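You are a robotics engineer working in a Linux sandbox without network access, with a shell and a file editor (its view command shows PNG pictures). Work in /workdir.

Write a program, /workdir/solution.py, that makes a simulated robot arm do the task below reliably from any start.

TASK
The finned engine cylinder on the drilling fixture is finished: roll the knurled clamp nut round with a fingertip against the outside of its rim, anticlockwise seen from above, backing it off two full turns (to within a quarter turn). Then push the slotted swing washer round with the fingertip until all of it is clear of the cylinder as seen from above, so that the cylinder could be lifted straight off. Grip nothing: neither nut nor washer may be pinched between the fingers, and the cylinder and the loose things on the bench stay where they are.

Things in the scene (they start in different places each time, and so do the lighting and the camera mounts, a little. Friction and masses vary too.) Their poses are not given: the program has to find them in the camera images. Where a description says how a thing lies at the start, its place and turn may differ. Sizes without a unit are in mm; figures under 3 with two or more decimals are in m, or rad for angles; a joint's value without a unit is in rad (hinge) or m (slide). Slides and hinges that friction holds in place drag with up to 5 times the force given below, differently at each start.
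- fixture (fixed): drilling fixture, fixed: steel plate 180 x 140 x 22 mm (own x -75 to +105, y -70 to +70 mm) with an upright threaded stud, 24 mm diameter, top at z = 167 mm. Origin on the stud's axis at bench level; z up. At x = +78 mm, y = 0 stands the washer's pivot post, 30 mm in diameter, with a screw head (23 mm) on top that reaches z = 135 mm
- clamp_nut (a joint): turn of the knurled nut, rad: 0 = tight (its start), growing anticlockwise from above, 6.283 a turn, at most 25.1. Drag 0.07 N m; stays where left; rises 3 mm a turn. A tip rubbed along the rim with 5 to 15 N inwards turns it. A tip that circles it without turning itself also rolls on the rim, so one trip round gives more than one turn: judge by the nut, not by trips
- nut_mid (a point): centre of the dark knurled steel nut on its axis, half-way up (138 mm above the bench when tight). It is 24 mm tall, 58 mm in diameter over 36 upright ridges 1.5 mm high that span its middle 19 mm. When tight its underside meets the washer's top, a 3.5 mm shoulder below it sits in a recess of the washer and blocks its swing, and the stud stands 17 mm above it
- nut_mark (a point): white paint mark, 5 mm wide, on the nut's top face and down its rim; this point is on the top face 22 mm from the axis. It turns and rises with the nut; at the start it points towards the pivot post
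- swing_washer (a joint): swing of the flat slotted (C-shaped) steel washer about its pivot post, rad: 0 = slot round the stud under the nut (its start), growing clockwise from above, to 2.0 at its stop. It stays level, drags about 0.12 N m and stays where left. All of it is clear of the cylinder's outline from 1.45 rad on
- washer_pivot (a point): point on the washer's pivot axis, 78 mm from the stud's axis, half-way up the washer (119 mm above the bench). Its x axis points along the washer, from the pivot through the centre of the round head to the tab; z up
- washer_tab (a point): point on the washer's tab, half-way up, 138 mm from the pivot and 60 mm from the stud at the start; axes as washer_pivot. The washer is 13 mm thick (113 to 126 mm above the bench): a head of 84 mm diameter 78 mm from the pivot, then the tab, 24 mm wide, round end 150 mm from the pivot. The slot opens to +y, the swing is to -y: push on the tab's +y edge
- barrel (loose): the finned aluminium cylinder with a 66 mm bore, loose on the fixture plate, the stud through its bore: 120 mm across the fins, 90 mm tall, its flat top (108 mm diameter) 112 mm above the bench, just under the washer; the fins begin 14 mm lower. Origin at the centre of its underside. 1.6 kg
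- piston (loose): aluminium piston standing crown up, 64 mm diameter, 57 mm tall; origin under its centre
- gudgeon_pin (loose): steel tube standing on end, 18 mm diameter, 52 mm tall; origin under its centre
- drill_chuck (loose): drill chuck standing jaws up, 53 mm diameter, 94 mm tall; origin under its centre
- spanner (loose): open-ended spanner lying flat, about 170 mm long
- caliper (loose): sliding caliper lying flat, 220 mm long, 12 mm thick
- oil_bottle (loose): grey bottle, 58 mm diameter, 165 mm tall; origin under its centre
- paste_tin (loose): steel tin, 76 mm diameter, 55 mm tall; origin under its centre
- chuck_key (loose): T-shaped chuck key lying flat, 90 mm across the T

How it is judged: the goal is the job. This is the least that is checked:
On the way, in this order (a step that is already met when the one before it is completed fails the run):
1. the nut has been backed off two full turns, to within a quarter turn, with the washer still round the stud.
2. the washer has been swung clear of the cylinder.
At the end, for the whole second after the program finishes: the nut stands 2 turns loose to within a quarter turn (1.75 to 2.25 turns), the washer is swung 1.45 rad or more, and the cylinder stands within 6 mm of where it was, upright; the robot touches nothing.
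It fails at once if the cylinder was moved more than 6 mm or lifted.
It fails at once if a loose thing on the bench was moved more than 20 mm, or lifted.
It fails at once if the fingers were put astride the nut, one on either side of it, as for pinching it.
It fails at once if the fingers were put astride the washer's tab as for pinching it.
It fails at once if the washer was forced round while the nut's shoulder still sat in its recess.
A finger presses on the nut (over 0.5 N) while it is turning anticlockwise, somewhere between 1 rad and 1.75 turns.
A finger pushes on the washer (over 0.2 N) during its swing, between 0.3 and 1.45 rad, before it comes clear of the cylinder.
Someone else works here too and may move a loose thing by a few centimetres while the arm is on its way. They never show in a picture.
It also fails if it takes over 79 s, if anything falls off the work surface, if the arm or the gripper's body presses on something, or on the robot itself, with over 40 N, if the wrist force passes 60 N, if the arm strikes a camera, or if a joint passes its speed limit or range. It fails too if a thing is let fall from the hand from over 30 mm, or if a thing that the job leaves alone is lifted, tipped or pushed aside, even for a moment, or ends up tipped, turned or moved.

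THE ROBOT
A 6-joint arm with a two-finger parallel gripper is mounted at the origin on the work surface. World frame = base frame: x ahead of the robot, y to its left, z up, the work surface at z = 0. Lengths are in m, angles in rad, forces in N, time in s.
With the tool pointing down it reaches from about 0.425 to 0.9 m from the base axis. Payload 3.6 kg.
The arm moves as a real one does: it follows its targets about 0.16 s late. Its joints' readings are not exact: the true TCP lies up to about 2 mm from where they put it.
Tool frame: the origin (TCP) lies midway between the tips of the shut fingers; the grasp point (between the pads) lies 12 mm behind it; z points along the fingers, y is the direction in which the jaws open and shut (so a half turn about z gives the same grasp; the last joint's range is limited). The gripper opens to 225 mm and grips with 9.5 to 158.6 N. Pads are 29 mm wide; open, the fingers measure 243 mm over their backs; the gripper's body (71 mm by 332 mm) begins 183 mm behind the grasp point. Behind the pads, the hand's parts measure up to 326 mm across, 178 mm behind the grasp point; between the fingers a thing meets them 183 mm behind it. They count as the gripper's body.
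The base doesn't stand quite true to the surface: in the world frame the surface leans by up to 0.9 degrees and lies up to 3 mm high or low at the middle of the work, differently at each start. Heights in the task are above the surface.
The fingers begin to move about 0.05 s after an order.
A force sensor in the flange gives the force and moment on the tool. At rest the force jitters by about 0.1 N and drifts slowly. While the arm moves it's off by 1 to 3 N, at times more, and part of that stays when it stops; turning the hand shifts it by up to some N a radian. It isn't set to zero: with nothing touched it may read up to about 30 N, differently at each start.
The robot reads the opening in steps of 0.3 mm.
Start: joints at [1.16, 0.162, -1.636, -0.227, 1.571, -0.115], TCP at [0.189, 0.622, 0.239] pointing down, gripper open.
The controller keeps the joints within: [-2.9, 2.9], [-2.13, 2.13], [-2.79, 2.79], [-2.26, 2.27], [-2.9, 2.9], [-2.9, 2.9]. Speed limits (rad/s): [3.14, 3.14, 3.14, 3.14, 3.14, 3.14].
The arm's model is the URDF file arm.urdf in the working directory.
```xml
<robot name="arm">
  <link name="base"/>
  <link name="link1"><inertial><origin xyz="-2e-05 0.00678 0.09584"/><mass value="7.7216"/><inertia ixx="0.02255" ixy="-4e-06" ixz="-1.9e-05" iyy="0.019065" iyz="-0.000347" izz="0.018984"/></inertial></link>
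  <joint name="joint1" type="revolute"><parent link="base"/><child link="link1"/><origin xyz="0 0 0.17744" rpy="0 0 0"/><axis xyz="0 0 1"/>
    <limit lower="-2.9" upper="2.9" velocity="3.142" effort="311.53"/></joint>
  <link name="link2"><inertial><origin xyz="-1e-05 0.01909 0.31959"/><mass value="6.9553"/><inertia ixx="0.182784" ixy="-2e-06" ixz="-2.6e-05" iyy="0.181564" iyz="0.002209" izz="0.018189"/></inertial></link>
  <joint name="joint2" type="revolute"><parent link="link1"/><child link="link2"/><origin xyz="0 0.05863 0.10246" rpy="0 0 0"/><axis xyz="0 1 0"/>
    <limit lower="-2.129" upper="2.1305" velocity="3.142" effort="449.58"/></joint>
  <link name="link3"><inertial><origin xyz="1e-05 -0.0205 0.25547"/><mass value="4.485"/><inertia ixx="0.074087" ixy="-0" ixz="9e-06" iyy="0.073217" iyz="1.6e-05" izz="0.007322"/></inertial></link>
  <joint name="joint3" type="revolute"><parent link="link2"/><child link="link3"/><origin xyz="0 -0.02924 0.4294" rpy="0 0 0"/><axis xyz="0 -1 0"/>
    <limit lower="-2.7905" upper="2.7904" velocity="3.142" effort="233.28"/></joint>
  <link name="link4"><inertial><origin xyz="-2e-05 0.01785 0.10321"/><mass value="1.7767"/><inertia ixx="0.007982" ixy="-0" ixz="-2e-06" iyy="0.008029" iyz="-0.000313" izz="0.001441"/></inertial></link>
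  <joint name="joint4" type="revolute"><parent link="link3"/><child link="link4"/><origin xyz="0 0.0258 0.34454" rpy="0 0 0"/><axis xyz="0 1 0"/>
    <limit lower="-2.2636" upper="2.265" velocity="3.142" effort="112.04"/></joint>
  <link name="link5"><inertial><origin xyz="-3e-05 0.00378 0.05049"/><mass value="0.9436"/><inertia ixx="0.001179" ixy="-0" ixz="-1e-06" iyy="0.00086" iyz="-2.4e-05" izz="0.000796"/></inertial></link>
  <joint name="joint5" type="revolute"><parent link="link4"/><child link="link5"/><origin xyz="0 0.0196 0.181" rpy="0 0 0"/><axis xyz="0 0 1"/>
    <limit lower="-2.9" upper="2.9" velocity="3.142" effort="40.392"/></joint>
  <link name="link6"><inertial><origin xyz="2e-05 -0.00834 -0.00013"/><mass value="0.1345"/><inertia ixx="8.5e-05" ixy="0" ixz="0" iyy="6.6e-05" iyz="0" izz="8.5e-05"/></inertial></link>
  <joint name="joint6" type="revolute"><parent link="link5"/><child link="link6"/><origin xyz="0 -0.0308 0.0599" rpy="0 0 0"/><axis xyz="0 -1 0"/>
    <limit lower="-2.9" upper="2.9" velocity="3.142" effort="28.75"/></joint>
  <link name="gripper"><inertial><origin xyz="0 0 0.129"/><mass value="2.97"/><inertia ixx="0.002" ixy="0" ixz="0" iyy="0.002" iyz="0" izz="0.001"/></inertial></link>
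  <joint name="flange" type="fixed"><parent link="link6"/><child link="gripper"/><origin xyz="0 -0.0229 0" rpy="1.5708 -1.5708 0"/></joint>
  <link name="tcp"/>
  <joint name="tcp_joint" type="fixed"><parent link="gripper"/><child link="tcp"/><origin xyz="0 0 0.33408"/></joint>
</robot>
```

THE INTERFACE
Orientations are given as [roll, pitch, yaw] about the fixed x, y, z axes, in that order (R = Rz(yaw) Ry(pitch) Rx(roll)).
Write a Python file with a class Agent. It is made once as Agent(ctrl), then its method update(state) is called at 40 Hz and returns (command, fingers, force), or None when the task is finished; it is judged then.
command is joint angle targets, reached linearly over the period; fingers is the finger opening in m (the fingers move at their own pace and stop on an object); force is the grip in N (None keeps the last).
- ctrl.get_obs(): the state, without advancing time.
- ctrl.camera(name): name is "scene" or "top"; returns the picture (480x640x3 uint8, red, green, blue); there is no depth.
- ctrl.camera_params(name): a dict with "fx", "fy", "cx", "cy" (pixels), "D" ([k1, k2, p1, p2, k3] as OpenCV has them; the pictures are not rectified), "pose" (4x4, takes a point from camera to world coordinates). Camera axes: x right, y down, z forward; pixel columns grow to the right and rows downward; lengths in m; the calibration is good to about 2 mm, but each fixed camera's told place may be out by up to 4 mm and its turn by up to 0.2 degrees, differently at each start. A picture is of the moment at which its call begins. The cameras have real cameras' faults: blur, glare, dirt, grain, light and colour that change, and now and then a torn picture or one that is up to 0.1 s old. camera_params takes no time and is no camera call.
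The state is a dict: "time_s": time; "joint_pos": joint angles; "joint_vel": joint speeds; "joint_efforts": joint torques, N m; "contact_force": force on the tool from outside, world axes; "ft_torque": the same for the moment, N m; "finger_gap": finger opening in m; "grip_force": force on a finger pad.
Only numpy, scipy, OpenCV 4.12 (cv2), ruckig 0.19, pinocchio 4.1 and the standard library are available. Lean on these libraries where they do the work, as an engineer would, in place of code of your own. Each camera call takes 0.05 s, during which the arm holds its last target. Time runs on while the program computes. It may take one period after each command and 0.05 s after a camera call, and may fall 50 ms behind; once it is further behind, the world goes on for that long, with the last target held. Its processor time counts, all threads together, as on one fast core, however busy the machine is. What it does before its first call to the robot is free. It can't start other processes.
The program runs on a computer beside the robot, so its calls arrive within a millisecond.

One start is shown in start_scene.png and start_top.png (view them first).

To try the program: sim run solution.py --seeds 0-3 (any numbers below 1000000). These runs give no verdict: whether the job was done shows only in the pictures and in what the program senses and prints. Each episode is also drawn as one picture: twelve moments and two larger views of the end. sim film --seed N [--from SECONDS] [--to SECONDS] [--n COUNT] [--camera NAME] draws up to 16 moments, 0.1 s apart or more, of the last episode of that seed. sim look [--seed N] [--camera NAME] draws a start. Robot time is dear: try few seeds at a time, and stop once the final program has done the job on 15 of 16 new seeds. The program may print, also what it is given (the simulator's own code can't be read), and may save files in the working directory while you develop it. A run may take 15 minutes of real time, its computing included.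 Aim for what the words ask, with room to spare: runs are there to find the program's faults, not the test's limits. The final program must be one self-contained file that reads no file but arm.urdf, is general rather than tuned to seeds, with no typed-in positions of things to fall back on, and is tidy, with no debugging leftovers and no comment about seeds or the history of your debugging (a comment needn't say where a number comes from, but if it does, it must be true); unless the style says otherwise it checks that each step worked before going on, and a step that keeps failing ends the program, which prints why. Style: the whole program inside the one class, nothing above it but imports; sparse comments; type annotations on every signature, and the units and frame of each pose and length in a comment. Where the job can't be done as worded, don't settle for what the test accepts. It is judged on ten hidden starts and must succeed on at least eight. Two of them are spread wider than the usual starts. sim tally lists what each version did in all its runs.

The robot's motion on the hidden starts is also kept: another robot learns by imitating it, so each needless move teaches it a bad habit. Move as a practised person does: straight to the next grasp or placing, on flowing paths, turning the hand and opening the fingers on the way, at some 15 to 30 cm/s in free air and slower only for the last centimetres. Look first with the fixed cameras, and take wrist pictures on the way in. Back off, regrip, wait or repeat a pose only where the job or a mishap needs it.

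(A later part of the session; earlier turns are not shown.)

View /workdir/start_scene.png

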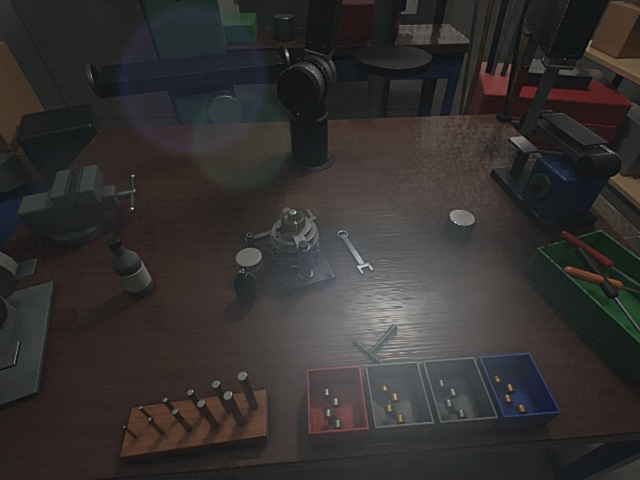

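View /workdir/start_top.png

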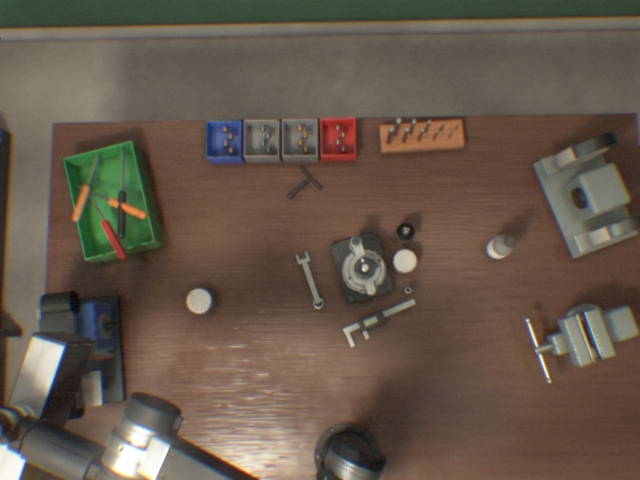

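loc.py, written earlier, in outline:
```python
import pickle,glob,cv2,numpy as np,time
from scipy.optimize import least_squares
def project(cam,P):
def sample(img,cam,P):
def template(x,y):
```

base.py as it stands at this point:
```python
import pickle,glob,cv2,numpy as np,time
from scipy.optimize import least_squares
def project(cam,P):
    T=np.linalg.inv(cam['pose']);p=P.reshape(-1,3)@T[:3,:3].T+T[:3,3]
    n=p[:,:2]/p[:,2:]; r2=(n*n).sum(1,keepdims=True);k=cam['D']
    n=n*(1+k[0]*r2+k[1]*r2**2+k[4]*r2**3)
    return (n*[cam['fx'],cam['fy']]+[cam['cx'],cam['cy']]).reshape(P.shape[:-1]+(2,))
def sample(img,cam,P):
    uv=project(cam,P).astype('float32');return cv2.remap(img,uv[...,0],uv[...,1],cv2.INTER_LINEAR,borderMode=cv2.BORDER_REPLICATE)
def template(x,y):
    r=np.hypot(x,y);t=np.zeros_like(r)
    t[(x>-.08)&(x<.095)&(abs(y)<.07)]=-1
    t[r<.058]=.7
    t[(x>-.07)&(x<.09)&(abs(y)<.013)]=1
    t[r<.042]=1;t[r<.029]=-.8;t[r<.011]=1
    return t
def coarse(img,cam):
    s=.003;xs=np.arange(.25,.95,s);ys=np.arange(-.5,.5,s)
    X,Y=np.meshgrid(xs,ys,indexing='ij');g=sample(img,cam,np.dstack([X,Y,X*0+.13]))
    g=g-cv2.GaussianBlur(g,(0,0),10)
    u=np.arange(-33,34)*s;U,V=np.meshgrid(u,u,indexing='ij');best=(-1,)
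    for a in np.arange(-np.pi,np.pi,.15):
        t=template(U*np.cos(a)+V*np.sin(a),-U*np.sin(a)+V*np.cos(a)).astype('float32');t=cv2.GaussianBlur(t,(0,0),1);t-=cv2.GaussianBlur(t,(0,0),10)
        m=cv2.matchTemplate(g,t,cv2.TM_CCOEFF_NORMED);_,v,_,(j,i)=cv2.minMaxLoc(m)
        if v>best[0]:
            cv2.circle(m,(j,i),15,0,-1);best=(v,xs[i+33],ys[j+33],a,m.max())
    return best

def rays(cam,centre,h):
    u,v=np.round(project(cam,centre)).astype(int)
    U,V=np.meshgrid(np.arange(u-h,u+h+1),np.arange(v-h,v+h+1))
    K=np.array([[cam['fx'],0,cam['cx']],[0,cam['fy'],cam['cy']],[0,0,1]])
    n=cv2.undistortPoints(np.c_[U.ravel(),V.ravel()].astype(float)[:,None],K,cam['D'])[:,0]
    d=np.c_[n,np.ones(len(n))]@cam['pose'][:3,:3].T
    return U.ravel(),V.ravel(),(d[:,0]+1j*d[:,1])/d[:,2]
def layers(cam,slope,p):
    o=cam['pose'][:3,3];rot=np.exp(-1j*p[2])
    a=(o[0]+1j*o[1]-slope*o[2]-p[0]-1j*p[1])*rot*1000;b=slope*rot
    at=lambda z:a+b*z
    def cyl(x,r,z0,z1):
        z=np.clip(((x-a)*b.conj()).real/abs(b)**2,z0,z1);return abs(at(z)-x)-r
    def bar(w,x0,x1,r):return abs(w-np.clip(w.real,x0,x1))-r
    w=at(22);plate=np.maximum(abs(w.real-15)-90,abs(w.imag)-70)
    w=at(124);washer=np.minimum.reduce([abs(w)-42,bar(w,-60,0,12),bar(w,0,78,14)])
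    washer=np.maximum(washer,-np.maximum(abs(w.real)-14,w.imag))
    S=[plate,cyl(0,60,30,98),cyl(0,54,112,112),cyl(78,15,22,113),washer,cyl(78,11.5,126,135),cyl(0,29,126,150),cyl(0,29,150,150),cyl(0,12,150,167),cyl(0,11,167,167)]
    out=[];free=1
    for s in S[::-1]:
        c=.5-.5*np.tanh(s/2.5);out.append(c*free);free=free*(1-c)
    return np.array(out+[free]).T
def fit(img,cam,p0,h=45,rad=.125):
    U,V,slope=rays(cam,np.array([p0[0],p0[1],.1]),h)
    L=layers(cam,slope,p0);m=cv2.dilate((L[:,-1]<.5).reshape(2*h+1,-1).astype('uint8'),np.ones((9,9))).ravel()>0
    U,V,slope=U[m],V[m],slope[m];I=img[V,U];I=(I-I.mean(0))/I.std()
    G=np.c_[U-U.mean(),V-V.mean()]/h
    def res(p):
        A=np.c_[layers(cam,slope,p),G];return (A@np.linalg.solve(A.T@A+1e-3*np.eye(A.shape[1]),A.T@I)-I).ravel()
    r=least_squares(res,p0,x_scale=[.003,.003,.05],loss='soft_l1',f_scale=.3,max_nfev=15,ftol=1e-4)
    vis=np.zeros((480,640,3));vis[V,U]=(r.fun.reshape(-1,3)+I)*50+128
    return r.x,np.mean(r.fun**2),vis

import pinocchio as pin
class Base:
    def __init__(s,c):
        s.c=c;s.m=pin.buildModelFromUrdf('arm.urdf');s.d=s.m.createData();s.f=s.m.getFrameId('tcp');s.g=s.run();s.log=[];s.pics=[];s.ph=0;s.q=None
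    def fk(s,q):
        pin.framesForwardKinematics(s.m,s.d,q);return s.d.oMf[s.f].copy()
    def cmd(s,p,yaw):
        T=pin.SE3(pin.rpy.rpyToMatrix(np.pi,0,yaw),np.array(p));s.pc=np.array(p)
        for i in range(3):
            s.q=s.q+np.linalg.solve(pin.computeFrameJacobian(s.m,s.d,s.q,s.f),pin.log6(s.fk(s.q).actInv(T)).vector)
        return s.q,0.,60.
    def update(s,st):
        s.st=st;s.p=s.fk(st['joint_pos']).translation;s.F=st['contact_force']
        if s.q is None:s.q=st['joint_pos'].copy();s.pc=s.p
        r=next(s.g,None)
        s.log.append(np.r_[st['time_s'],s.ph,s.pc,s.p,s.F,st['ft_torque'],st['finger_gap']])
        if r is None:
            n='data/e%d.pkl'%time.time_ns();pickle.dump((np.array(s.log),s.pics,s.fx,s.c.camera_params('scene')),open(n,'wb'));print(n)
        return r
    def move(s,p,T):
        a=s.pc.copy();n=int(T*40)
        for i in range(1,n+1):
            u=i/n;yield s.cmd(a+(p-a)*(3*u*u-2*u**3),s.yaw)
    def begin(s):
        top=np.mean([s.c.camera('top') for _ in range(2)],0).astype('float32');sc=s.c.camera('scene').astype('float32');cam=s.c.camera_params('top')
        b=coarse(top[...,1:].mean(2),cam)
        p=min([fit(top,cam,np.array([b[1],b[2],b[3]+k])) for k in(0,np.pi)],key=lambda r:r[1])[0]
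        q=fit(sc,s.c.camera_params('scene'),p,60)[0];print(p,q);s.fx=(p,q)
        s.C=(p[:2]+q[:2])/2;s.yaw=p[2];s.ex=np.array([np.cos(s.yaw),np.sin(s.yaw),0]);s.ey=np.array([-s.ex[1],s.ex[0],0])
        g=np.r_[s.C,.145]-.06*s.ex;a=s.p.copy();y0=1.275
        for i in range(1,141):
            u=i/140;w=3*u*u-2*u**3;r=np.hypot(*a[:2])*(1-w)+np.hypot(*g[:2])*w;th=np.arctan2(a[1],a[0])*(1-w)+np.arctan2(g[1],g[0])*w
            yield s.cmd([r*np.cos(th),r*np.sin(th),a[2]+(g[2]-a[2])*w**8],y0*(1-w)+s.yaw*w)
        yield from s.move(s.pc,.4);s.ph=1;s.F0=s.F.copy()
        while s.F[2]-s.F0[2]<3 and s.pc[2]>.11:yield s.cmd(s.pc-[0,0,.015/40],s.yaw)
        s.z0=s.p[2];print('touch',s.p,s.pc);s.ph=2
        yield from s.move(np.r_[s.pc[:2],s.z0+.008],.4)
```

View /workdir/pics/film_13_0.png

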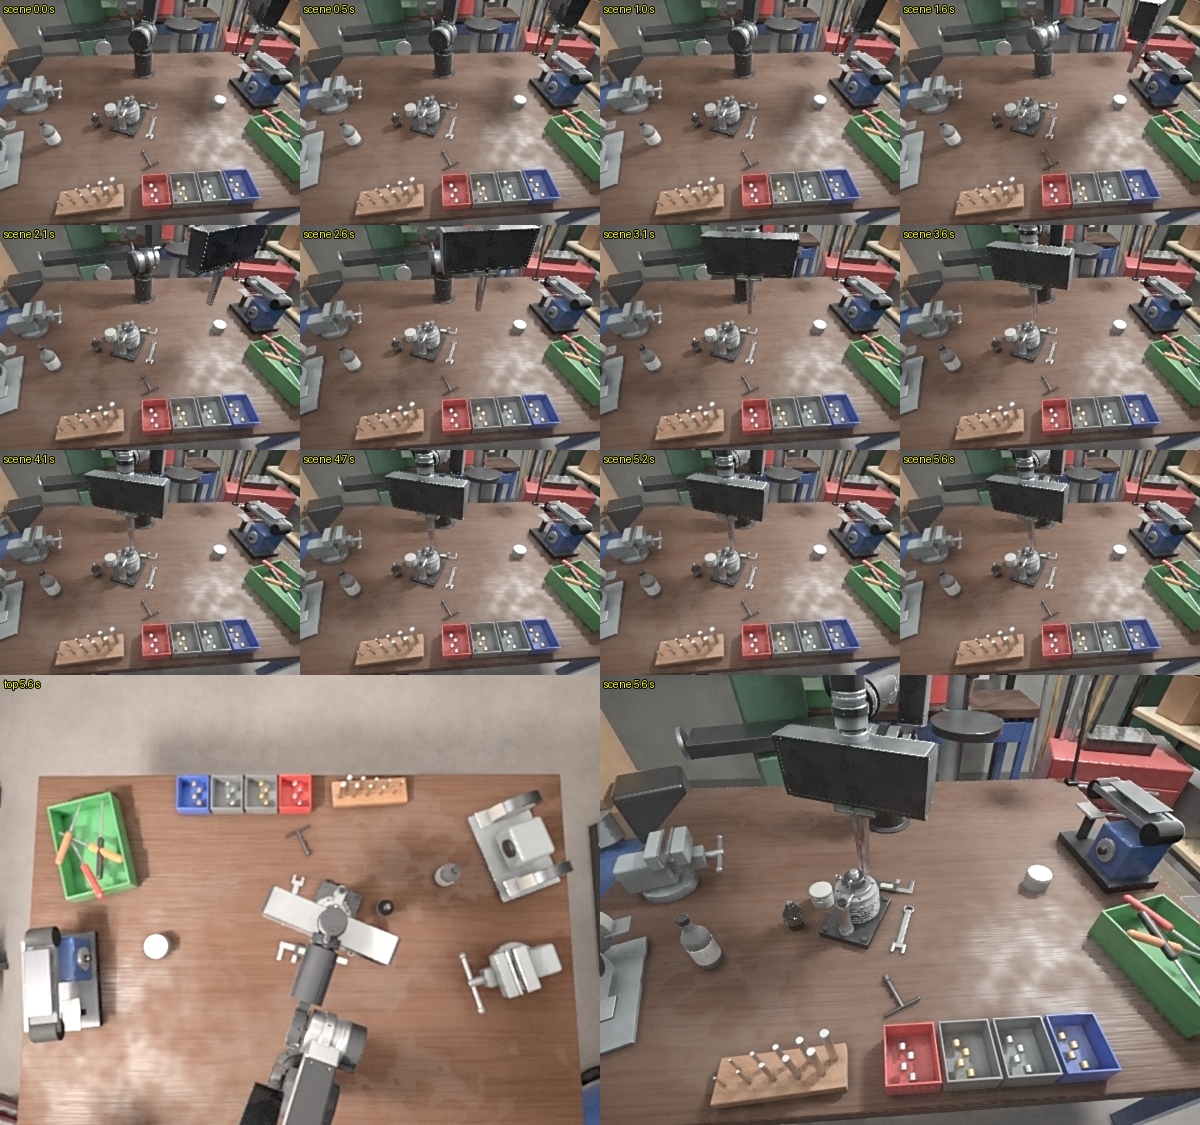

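```bash
cd /workdir; sed -i 's/\.015\/40/.005\/40/; s/np.r_\[s.C,.145\]/np.r_[s.C,.135]/; s/s.F0\[2\]<3/s.F0[2]<1.5/' base.py e1.py; sed -i 's/\.006\/40/.004\/40/g; s/<14 and/<8 and/' e1.py; sim run e1.py --seeds 0; cat > pl.py <<'E'
import cv2,numpy as np
def plot(rows,name='z.png',W=1500,H=240):
    out=[]
    for title,x,ys in rows:
        im=np.full((H,W,3),255,'uint8');ys=[np.asarray(y,float) for y in ys];lo=min(np.nanmin(y) for y in ys);hi=max(np.nanmax(y) for y in ys)+1e-9
        X=60+(x-x.min())/(np.ptp(x))*(W-70)
        for v in np.linspace(lo,hi,5):
            yy=int(H-20-(v-lo)/(hi-lo)*(H-40));cv2.line(im,(60,yy),(W,yy),(220,)*3);cv2.putText(im,'%.2f'%v,(0,yy),0,.4,(0,0,0))
        for v in np.linspace(x.min(),x.max(),11):cv2.putText(im,'%.1f'%v,(int(50+(v-x.min())/np.ptp(x)*(W-70)),H-4),0,.4,(0,0,0))
        for y,c in zip(ys,[(0,0,220),(0,150,0),(220,0,0),(0,0,0),(200,0,200)]):
            cv2.polylines(im,[np.c_[X,H-20-(y-lo)/(hi-lo)*(H-40)].astype('int32')],False,c,1,cv2.LINE_AA)
        cv2.putText(im,title,(70,14),0,.5,(0,0,0));out.append(im)
    cv2.imwrite(name,np.vstack(out))
E
cat > a1.py <<'E'
from pl import *;from loc import project
import pickle,glob
L,pics,fx,cam=pickle.load(open(sorted(glob.glob('data/e*'))[-1],'rb'))
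y=fx[0][2];R=np.array([[np.cos(y),-np.sin(y),0],[np.sin(y),np.cos(y),0],[0,0,1]]);C=np.r_[(fx[0][:2]+fx[1][:2])/2,.126]
t=L[:,0];pc=(L[:,2:5]-C)@R*1e3;p=(L[:,5:8]-C)@R*1e3;F=(L[:,8:11]-L[0,8:11])@R;m=t>3.8
plot([('F',t,F.T),('pc-p',t[m],(pc-p)[m].T.clip(-3,3)),('p',t[m],p[m].T),('ph',t,[L[:,1],L[:,-1]*30])])
for ph in(1,3,6):
    i=np.where(L[:,1]==ph)[0][-1];print(ph);print(np.c_[t,pc,p,F][i-10:i+14].round(2))
u,v=project(cam,C+[0,0,.04]).astype(int)
cv2.imwrite('y.png',cv2.resize(np.hstack([x[1][v-60:v+40,u-45:u+45,::-1] for x in pics]),None,fx=6,fy=6,interpolation=cv2.INTER_CUBIC))
E
python3 -c "import numpy as np;np.set_printoptions(suppress=True,linewidth=150);exec(open('a1.py').read())"
```

View /workdir/z.png

View /workdir/y.png

```text
seed 0: ran (22.93 s, 0.13 s of it while the program computed)
  peaks (forces smoothed over 0.04 s; joint_speed as a share of its limit): {'wrist_N': 28.78, 'joint_speed': 0.2}
  printed:
    [ 0.49891002 -0.09493759 -0.39261967] [ 0.48830493 -0.09864264 -0.38128175]
    touch [ 0.43817327 -0.07383595  0.12736757] [ 0.43817288 -0.07383351  0.126625  ]
    [ 0.45617642 -0.08122137  0.135051  ] [ 0.45683586 -0.08156224  0.13536757] [-19.53525984   9.80143751  17.45321048]
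    [ 0.50776462 -0.06307237  0.13565273] [ 0.50703709 -0.06436088  0.13536757] [ 5.30813775  8.28151494 -0.9870773 ]
    data/e1799223900496139246.pkl
seed 0 drawn, picture: /workdir/pics/film_14_0.png
1 run
1
[[  5.58 -60.     0.     1.88 -60.01  -0.01   2.73   8.99  -6.99   0.26]
 [  5.61 -60.     0.     1.75 -60.     0.     2.62   8.92  -6.73   0.39]
 [  5.63 -60.     0.     1.63 -60.01  -0.01   2.48   8.74  -6.9    0.25]
 [  5.66 -60.     0.     1.5  -59.99   0.03   2.38   9.13  -6.81   0.17]
 [  5.68 -60.     0.     1.38 -59.99  -0.     2.26   9.16  -6.94   0.39]
 [  5.71 -60.     0.     1.25 -60.01   0.     2.11   9.35  -7.14   0.25]
 [  5.73 -60.     0.     1.13 -60.     0.02   1.99   9.47  -7.03   0.67]
 [  5.76 -60.     0.     1.   -60.01   0.     1.87   9.21  -6.91   0.2 ]
 [  5.78 -60.     0.     0.88 -60.01  -0.01   1.73   9.22  -7.01   0.27]
 [  5.81 -60.     0.     0.75 -59.99   0.01   1.63   9.    -6.44   0.05]
 [  5.83 -60.     0.     0.63 -60.     0.01   1.48   9.05  -6.69  -0.02]
 [  5.86 -60.     0.     0.72 -60.    -0.     1.37   8.19  -6.58   2.18]
 [  5.88 -60.     0.     1.   -59.96   0.01   1.3    4.    -7.1    7.5 ]
 [  5.91 -60.     0.     1.43 -59.95   0.01   1.24   0.85  -7.26  11.57]
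 [  5.93 -60.     0.     1.99 -59.93   0.01   1.21  -1.19  -7.3   14.02]
 [  5.96 -60.     0.     2.65 -59.9    0.01   1.24  -1.95  -7.5   14.44]
 [  5.98 -60.     0.     3.39 -59.92   0.01   1.21  -1.98  -7.65  14.69]
 [  6.01 -60.     0.     4.18 -59.94   0.     1.2   -1.86  -7.56  14.68]
 [  6.03 -60.     0.     5.   -59.92   0.     1.22  -1.74  -7.55  14.66]
 [  6.06 -60.     0.     5.81 -59.94   0.01   1.2   -1.74  -7.58  14.7 ]
 [  6.08 -60.     0.     6.6  -59.94   0.01   1.21  -1.77  -7.51  14.6 ]
 [  6.11 -60.     0.     7.34 -59.92   0.01   1.23  -0.8   -7.6   15.13]
 [  6.13 -60.     0.     8.   -60.01   0.01   1.2    9.43  -7.03  15.94]
 [  6.16 -60.     0.     8.56 -60.05   0.     1.24  13.65  -6.54  11.74]]
3
[[ 11.63 -40.8   -0.     9.37 -41.54   0.08   9.35   8.35  -6.93   0.19]
 [ 11.66 -40.7   -0.     9.37 -41.41   0.12   9.37   8.53  -6.83   0.09]
 [ 11.68 -40.6   -0.     9.37 -41.32   0.12   9.36   8.6   -6.69   0.11]
 [ 11.71 -40.5   -0.     9.37 -41.23   0.14   9.37   8.62  -6.7    0.03]
 [ 11.73 -40.4   -0.     9.37 -41.12   0.13   9.38   8.96  -6.67  -0.11]
 [ 11.76 -40.3   -0.     9.37 -41.03   0.13   9.35   8.24  -6.66   0.22]
 [ 11.78 -40.2   -0.     9.37 -40.99   0.15   9.32   7.73  -6.48   0.41]
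 [ 11.81 -40.1   -0.     9.37 -40.93   0.12   9.29   6.38  -5.85   1.11]
 [ 11.83 -40.    -0.     9.37 -40.87   0.09   9.26   5.03  -5.35   2.11]
 [ 11.86 -39.9   -0.     9.37 -40.84   0.1    9.2    3.15  -4.55   3.92]
 [ 11.88 -39.8   -0.     9.37 -40.8    0.08   9.18   0.91  -4.47   5.49]
 [ 11.91 -39.8   -0.     9.37 -40.74   0.07   9.14  -1.22  -4.29   7.63]
 [ 11.93 -39.8   -0.     9.37 -40.69   0.06   9.15  -3.32  -4.2    9.44]
 [ 11.96 -39.8   -0.     9.37 -40.65   0.08   9.12  -5.6   -4.24  11.24]
 [ 11.98 -39.8   -0.     9.37 -40.63   0.1    9.1   -7.67  -4.38  13.09]
 [ 12.01 -39.8   -0.     9.37 -40.59   0.07   9.1   -9.24  -4.72  14.12]
 [ 12.03 -39.8   -0.     9.37 -40.6    0.09   9.08 -10.51  -4.74  15.24]
 [ 12.06 -39.8   -0.     9.37 -40.59   0.12   9.06 -11.42  -4.5   15.99]
 [ 12.08 -39.8   -0.     9.37 -40.56   0.07   9.06 -12.07  -4.74  16.58]
 [ 12.11 -39.8   -0.     9.37 -40.56   0.08   9.05 -12.37  -4.72  16.81]
 [ 12.13 -39.8   -0.     9.37 -40.57   0.08   9.06 -12.84  -4.75  16.89]
 [ 12.16 -39.8   -0.     9.37 -40.57   0.11   9.05 -13.05  -4.52  17.15]
 [ 12.18 -39.8   -0.     9.37 -40.58   0.06   9.03 -13.08  -4.62  17.24]
 [ 12.21 -39.8   -0.     9.37 -40.56   0.1    9.04 -13.33  -4.78  17.43]]
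6
[[18.26 -0.   36.1   9.37  0.23 36.87  9.51  8.97 -5.21 -0.09]
 [18.28 -0.   36.    9.37  0.25 36.81  9.54  9.3  -3.96 -0.4 ]
 [18.31 -0.   35.9   9.37  0.25 36.77  9.55  9.15 -3.33 -0.02]
 [18.33 -0.   35.8   9.37  0.26 36.75  9.58  9.44 -2.32 -0.31]
 [18.36 -0.   35.7   9.37  0.23 36.7   9.57  9.21 -1.24 -0.2 ]
 [18.38 -0.   35.6   9.37  0.26 36.65  9.6   9.45  0.14 -0.28]
 [18.41 -0.   35.5   9.37  0.25 36.62  9.58  9.52 -0.05 -0.35]
 [18.43 -0.   35.4   9.37  0.21 36.67  9.59  9.56 -0.3  -0.46]
 [18.46 -0.   35.3   9.37  0.21 36.62  9.59  9.76  0.19 -0.54]
 [18.48 -0.   35.2   9.37  0.21 36.64  9.6   9.93  0.37 -0.72]
 [18.51 -0.   35.1   9.37  0.2  36.62  9.59  9.9   0.85 -0.53]
 [18.53 -0.   35.1   9.37  0.2  36.62  9.62 10.24  1.09 -0.55]
 [18.56 -0.   35.1   9.37  0.2  36.62  9.63 10.1   1.25 -0.69]
 [18.58 -0.   35.1   9.37  0.19 36.6   9.63 10.49  1.59 -0.76]
 [18.61 -0.   35.1   9.37  0.19 36.58  9.63 10.38  1.65 -0.91]
 [18.63 -0.   35.1   9.37  0.17 36.58  9.62 10.67  2.01 -1.36]
 [18.66 -0.   35.1   9.37  0.18 36.58  9.63 10.69  2.24 -1.38]
 [18.68 -0.   35.1   9.37  0.17 36.58  9.64 10.52  2.34 -1.09]
 [18.71 -0.   35.1   9.37  0.19 36.57  9.65 10.61  2.46 -1.1 ]
 [18.73 -0.   35.1   9.37  0.17 36.56  9.63 10.66  2.62 -1.14]
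 [18.76 -0.   35.1   9.37  0.19 36.57  9.66 10.55  2.49 -1.26]
 [18.78 -0.   35.1   9.37  0.2  36.57  9.68 10.62  2.6  -1.25]
 [18.81 -0.   35.1   9.37  0.17 36.57  9.65 10.84  2.52 -1.18]
 [18.83 -0.   35.1   9.37  0.17 36.55  9.65 10.64  2.54 -1.22]]
```

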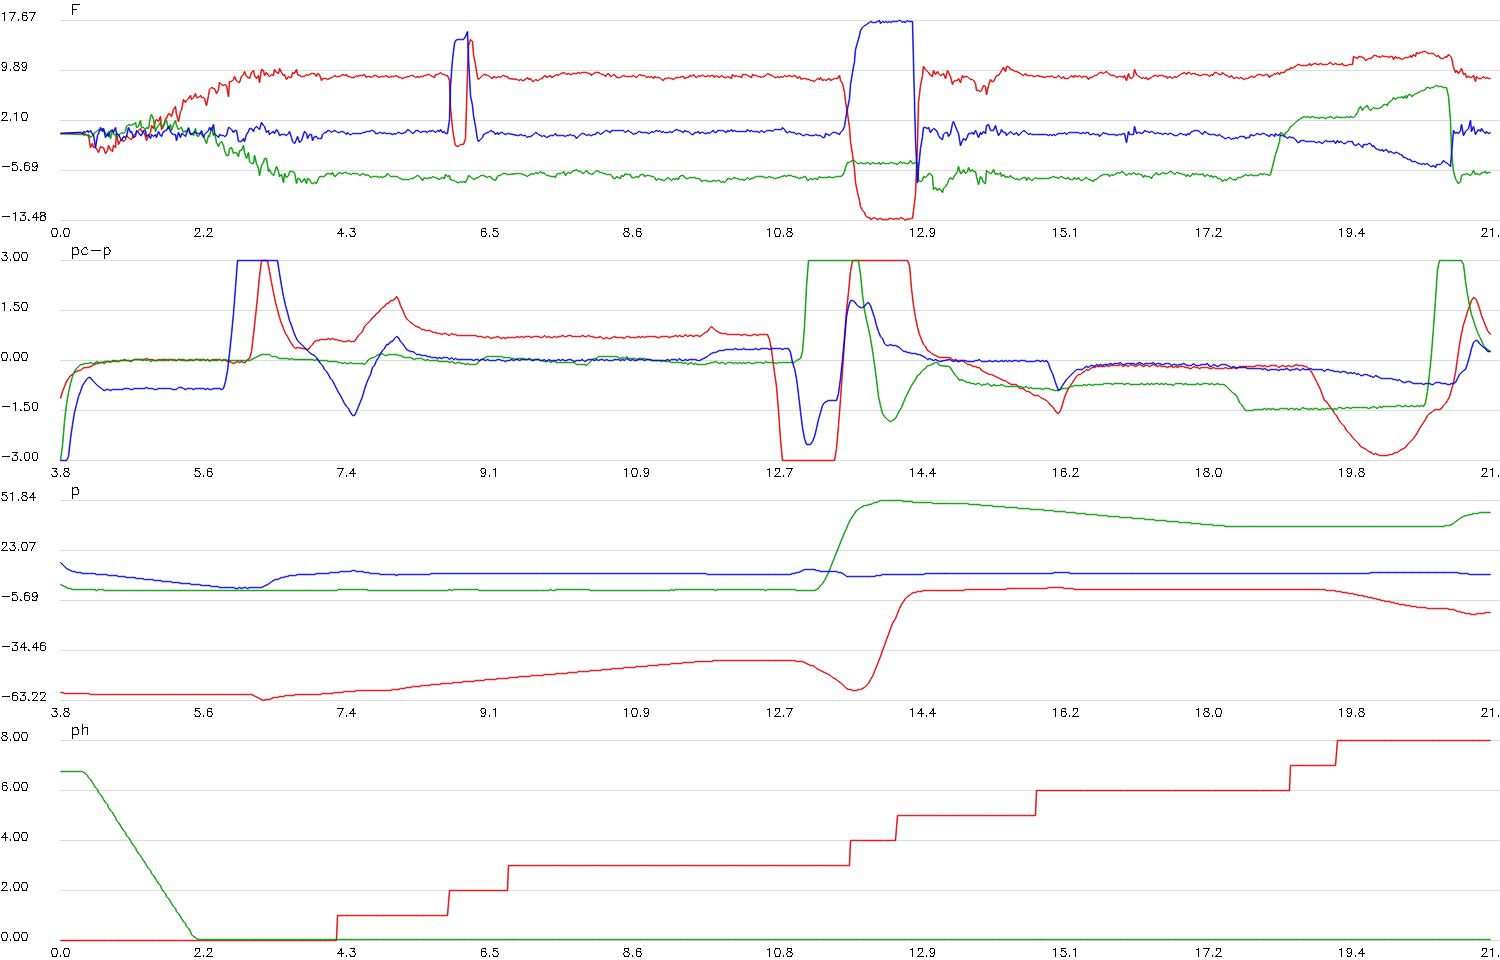

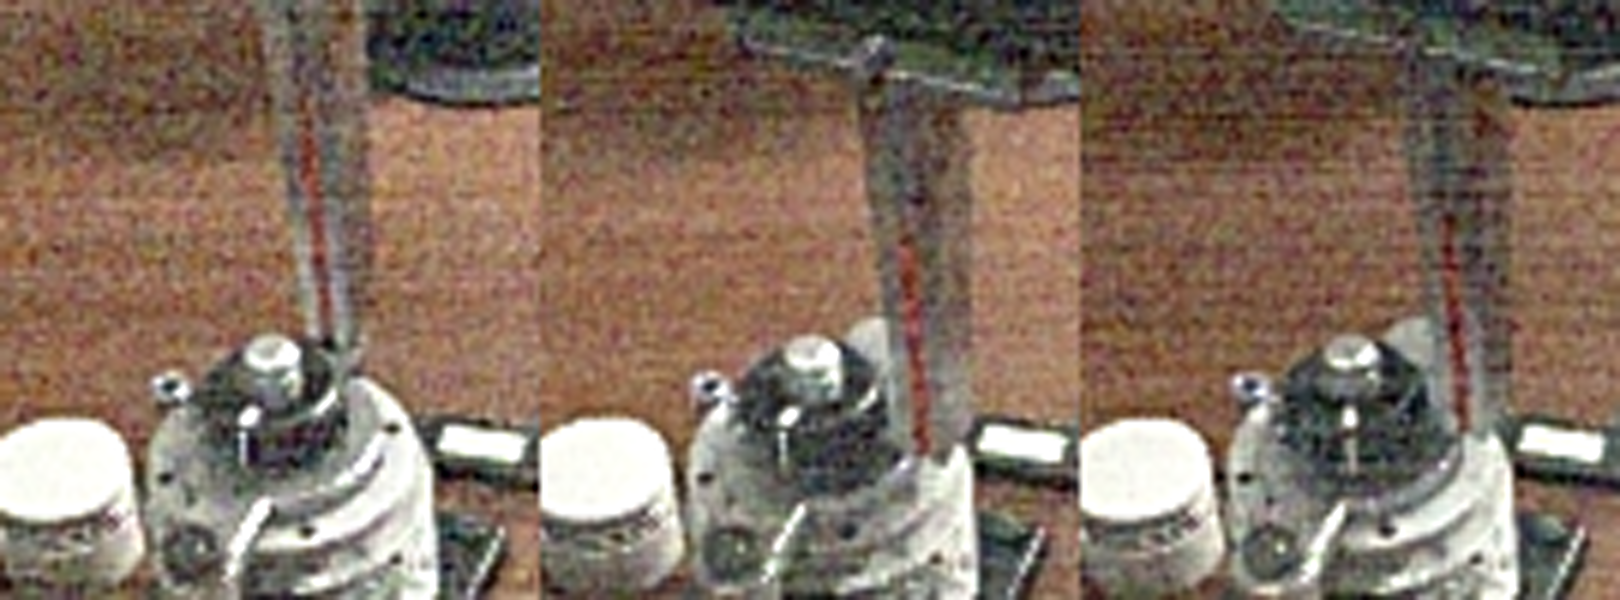

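```bash
cd /workdir; cat base.py > e2.py; cat >> e2.py <<'E'
class Agent(Base):
    def run(s):
        yield from s.begin()
        yield from s.move(np.r_[s.C,s.z0+.008]-s.ex*.052,.4);s.ph=3
        R=np.c_[s.ex,s.ey,[0,0,1]];O=np.r_[s.C,0];K=29*s.m.effortLimit
        x=np.array([0,0,.0135,.009,0.]);P=np.diag([.004,.004,.001,.001,.0005])**2
        def geo(p):
            e=p-x[:2];d=e-np.clip(e,-x[2:4],x[2:4]);n=d/np.linalg.norm(d);return np.linalg.norm(d)-.029-x[4],n
        r=((s.pc-O)@R)[:2];v=0;S=0;Ft=0;z=s.z0+.008;on=False;k=0;Fn_d=10;s.X=[];tl=s.st['time_s']
        while S<.37:
            dt=s.st['time_s']-tl;tl+=dt
            p=(s.p-O)@R;F=(s.F-s.F0)@R;g,n=geo(p[:2]);Fn=F[:2]@n;t=np.array([-n[1],n[0]])
            P[4,4]+=.0001**2+(v*dt*.15)**2
            e=g+max(Fn,0)/50000
            if Fn>2.5 or e<0:
                H=np.r_[n,abs(n),1];G=P@H/(H@P@H+.0003**2);x+=G*e;P-=np.outer(G,H@P)
            on=on or Fn>5
            if on:v=min(v+.02*dt,.025);s.ph=4
            Ft+=.15*(F[:2]@t-Ft)
            g,n=geo(r);t=np.array([-n[1],n[0]]);r=r+t*v*dt;S+=v*dt;g,n=geo(r);r=r-n*g;t=np.array([-n[1],n[0]])
            z+=v*dt*.003/.182+(np.clip(F[2],-10,10)*.00003*dt/.3 if on else 0)
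            J=pin.computeFrameJacobian(s.m,s.d,s.q,s.f,pin.LOCAL_WORLD_ALIGNED)[:3];Cm=J/K@J.T
            Fd=R@np.r_[Fn_d*n+min(Ft,0)*t,0]
            k+=1
            if k%12==0 and on:s.pics.append((S,s.c.camera('scene'),p,s.st['time_s']))
            s.X.append(np.r_[s.st['time_s'],S,x,p,Fn,Ft,F[2],e])
            yield s.cmd(O+R@np.r_[r-n*Fn_d/50000,z]-Cm@Fd,s.yaw)
        yield from s.move(s.pc,.3);yield from s.move(s.pc+R@np.r_[n,0]*.008,.4);yield from s.move(s.pc,.3)
        s.pics.append((S,s.c.camera('scene'),p,s.st['time_s']));s.fx=s.fx+(np.array(s.X),);print(x)
E
sim run e2.py --seeds 0-1
cat > a2.py <<'E'
from pl import *;from loc import project
import pickle,glob,sys
L,pics,fx,cam=pickle.load(open(sorted(glob.glob('data/e*'))[int(sys.argv[1])],'rb'));X=fx[2];t=X[:,0];print(fx[:2])
x=X[-1,2:7];e=X[:,7:9]-x[:2];d=e-np.clip(e,-x[2:4],x[2:4]);g=np.linalg.norm(d,axis=1)-.029
plot([('Fn Ft Fz',t,X[:,10:13].T),('x',t,(X[:,2:7]-x*[1,1,1,1,0]).T*1e3),('gap',t,[g*1e3,(g+X[:,10]/5e4)*1e3]),('n',t,(d/np.linalg.norm(d,axis=1)[:,None]).T),('z',t,[X[:,9]*1e3])],H=220)
u,v=project(cam,np.r_[fx[1][:2],.145]).astype(int)
I=[cv2.putText(cv2.resize(p[1][v-22:v+22,u-25:u+25,::-1],None,fx=4,fy=4,interpolation=cv2.INTER_CUBIC),'%.2f'%(p[0]/.182),(0,15),0,.5,(0,255,255)) for p in pics]
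I+=[I[0]*0]*(-len(I)%8);cv2.imwrite('y.png',np.vstack([np.hstack(I[i:i+8]) for i in range(0,len(I),8)]))
E
python3 a2.py -1
```

View /workdir/z.png

View /workdir/y.png

```text
seed 0: stopped at 10.21 s: the force at the wrist passed 60 N (10.21 s, 0.13 s of it while the program computed)
  peaks (forces smoothed over 0.04 s; joint_speed as a share of its limit): {'wrist_N': 60.55, 'joint_speed': 0.2}
  printed:
    [ 0.49891002 -0.09493759 -0.39261967] [ 0.48830493 -0.09864264 -0.38128175]
    touch [ 0.43817327 -0.07383595  0.12736757] [ 0.43817288 -0.07383351  0.126625  ]
seed 1: ran (26.72 s, 0.2 s of it while the program computed)
  peaks (forces smoothed over 0.04 s; joint_speed as a share of its limit): {'wrist_N': 53.56, 'joint_speed': 0.14}
  printed:
    [0.46558684 0.16930458 0.34960233] [0.47082013 0.16126759 0.34402531]
    touch [0.41182035 0.14476114 0.12686916] [0.41183294 0.14473463 0.126125  ]
    [-3.33048084e-03 -6.23910998e-03  1.58714936e-02  9.22827663e-03
     -6.87913492e-06]
    data/e1799224001338502006.pkl
seed 0 drawn, picture: /workdir/pics/film_16_0.png
seed 1 drawn, picture: /workdir/pics/film_16_1.png
2 run
(array([0.46558684, 0.16930458, 0.34960233]), array([0.47082013, 0.16126759, 0.34402531]))
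```

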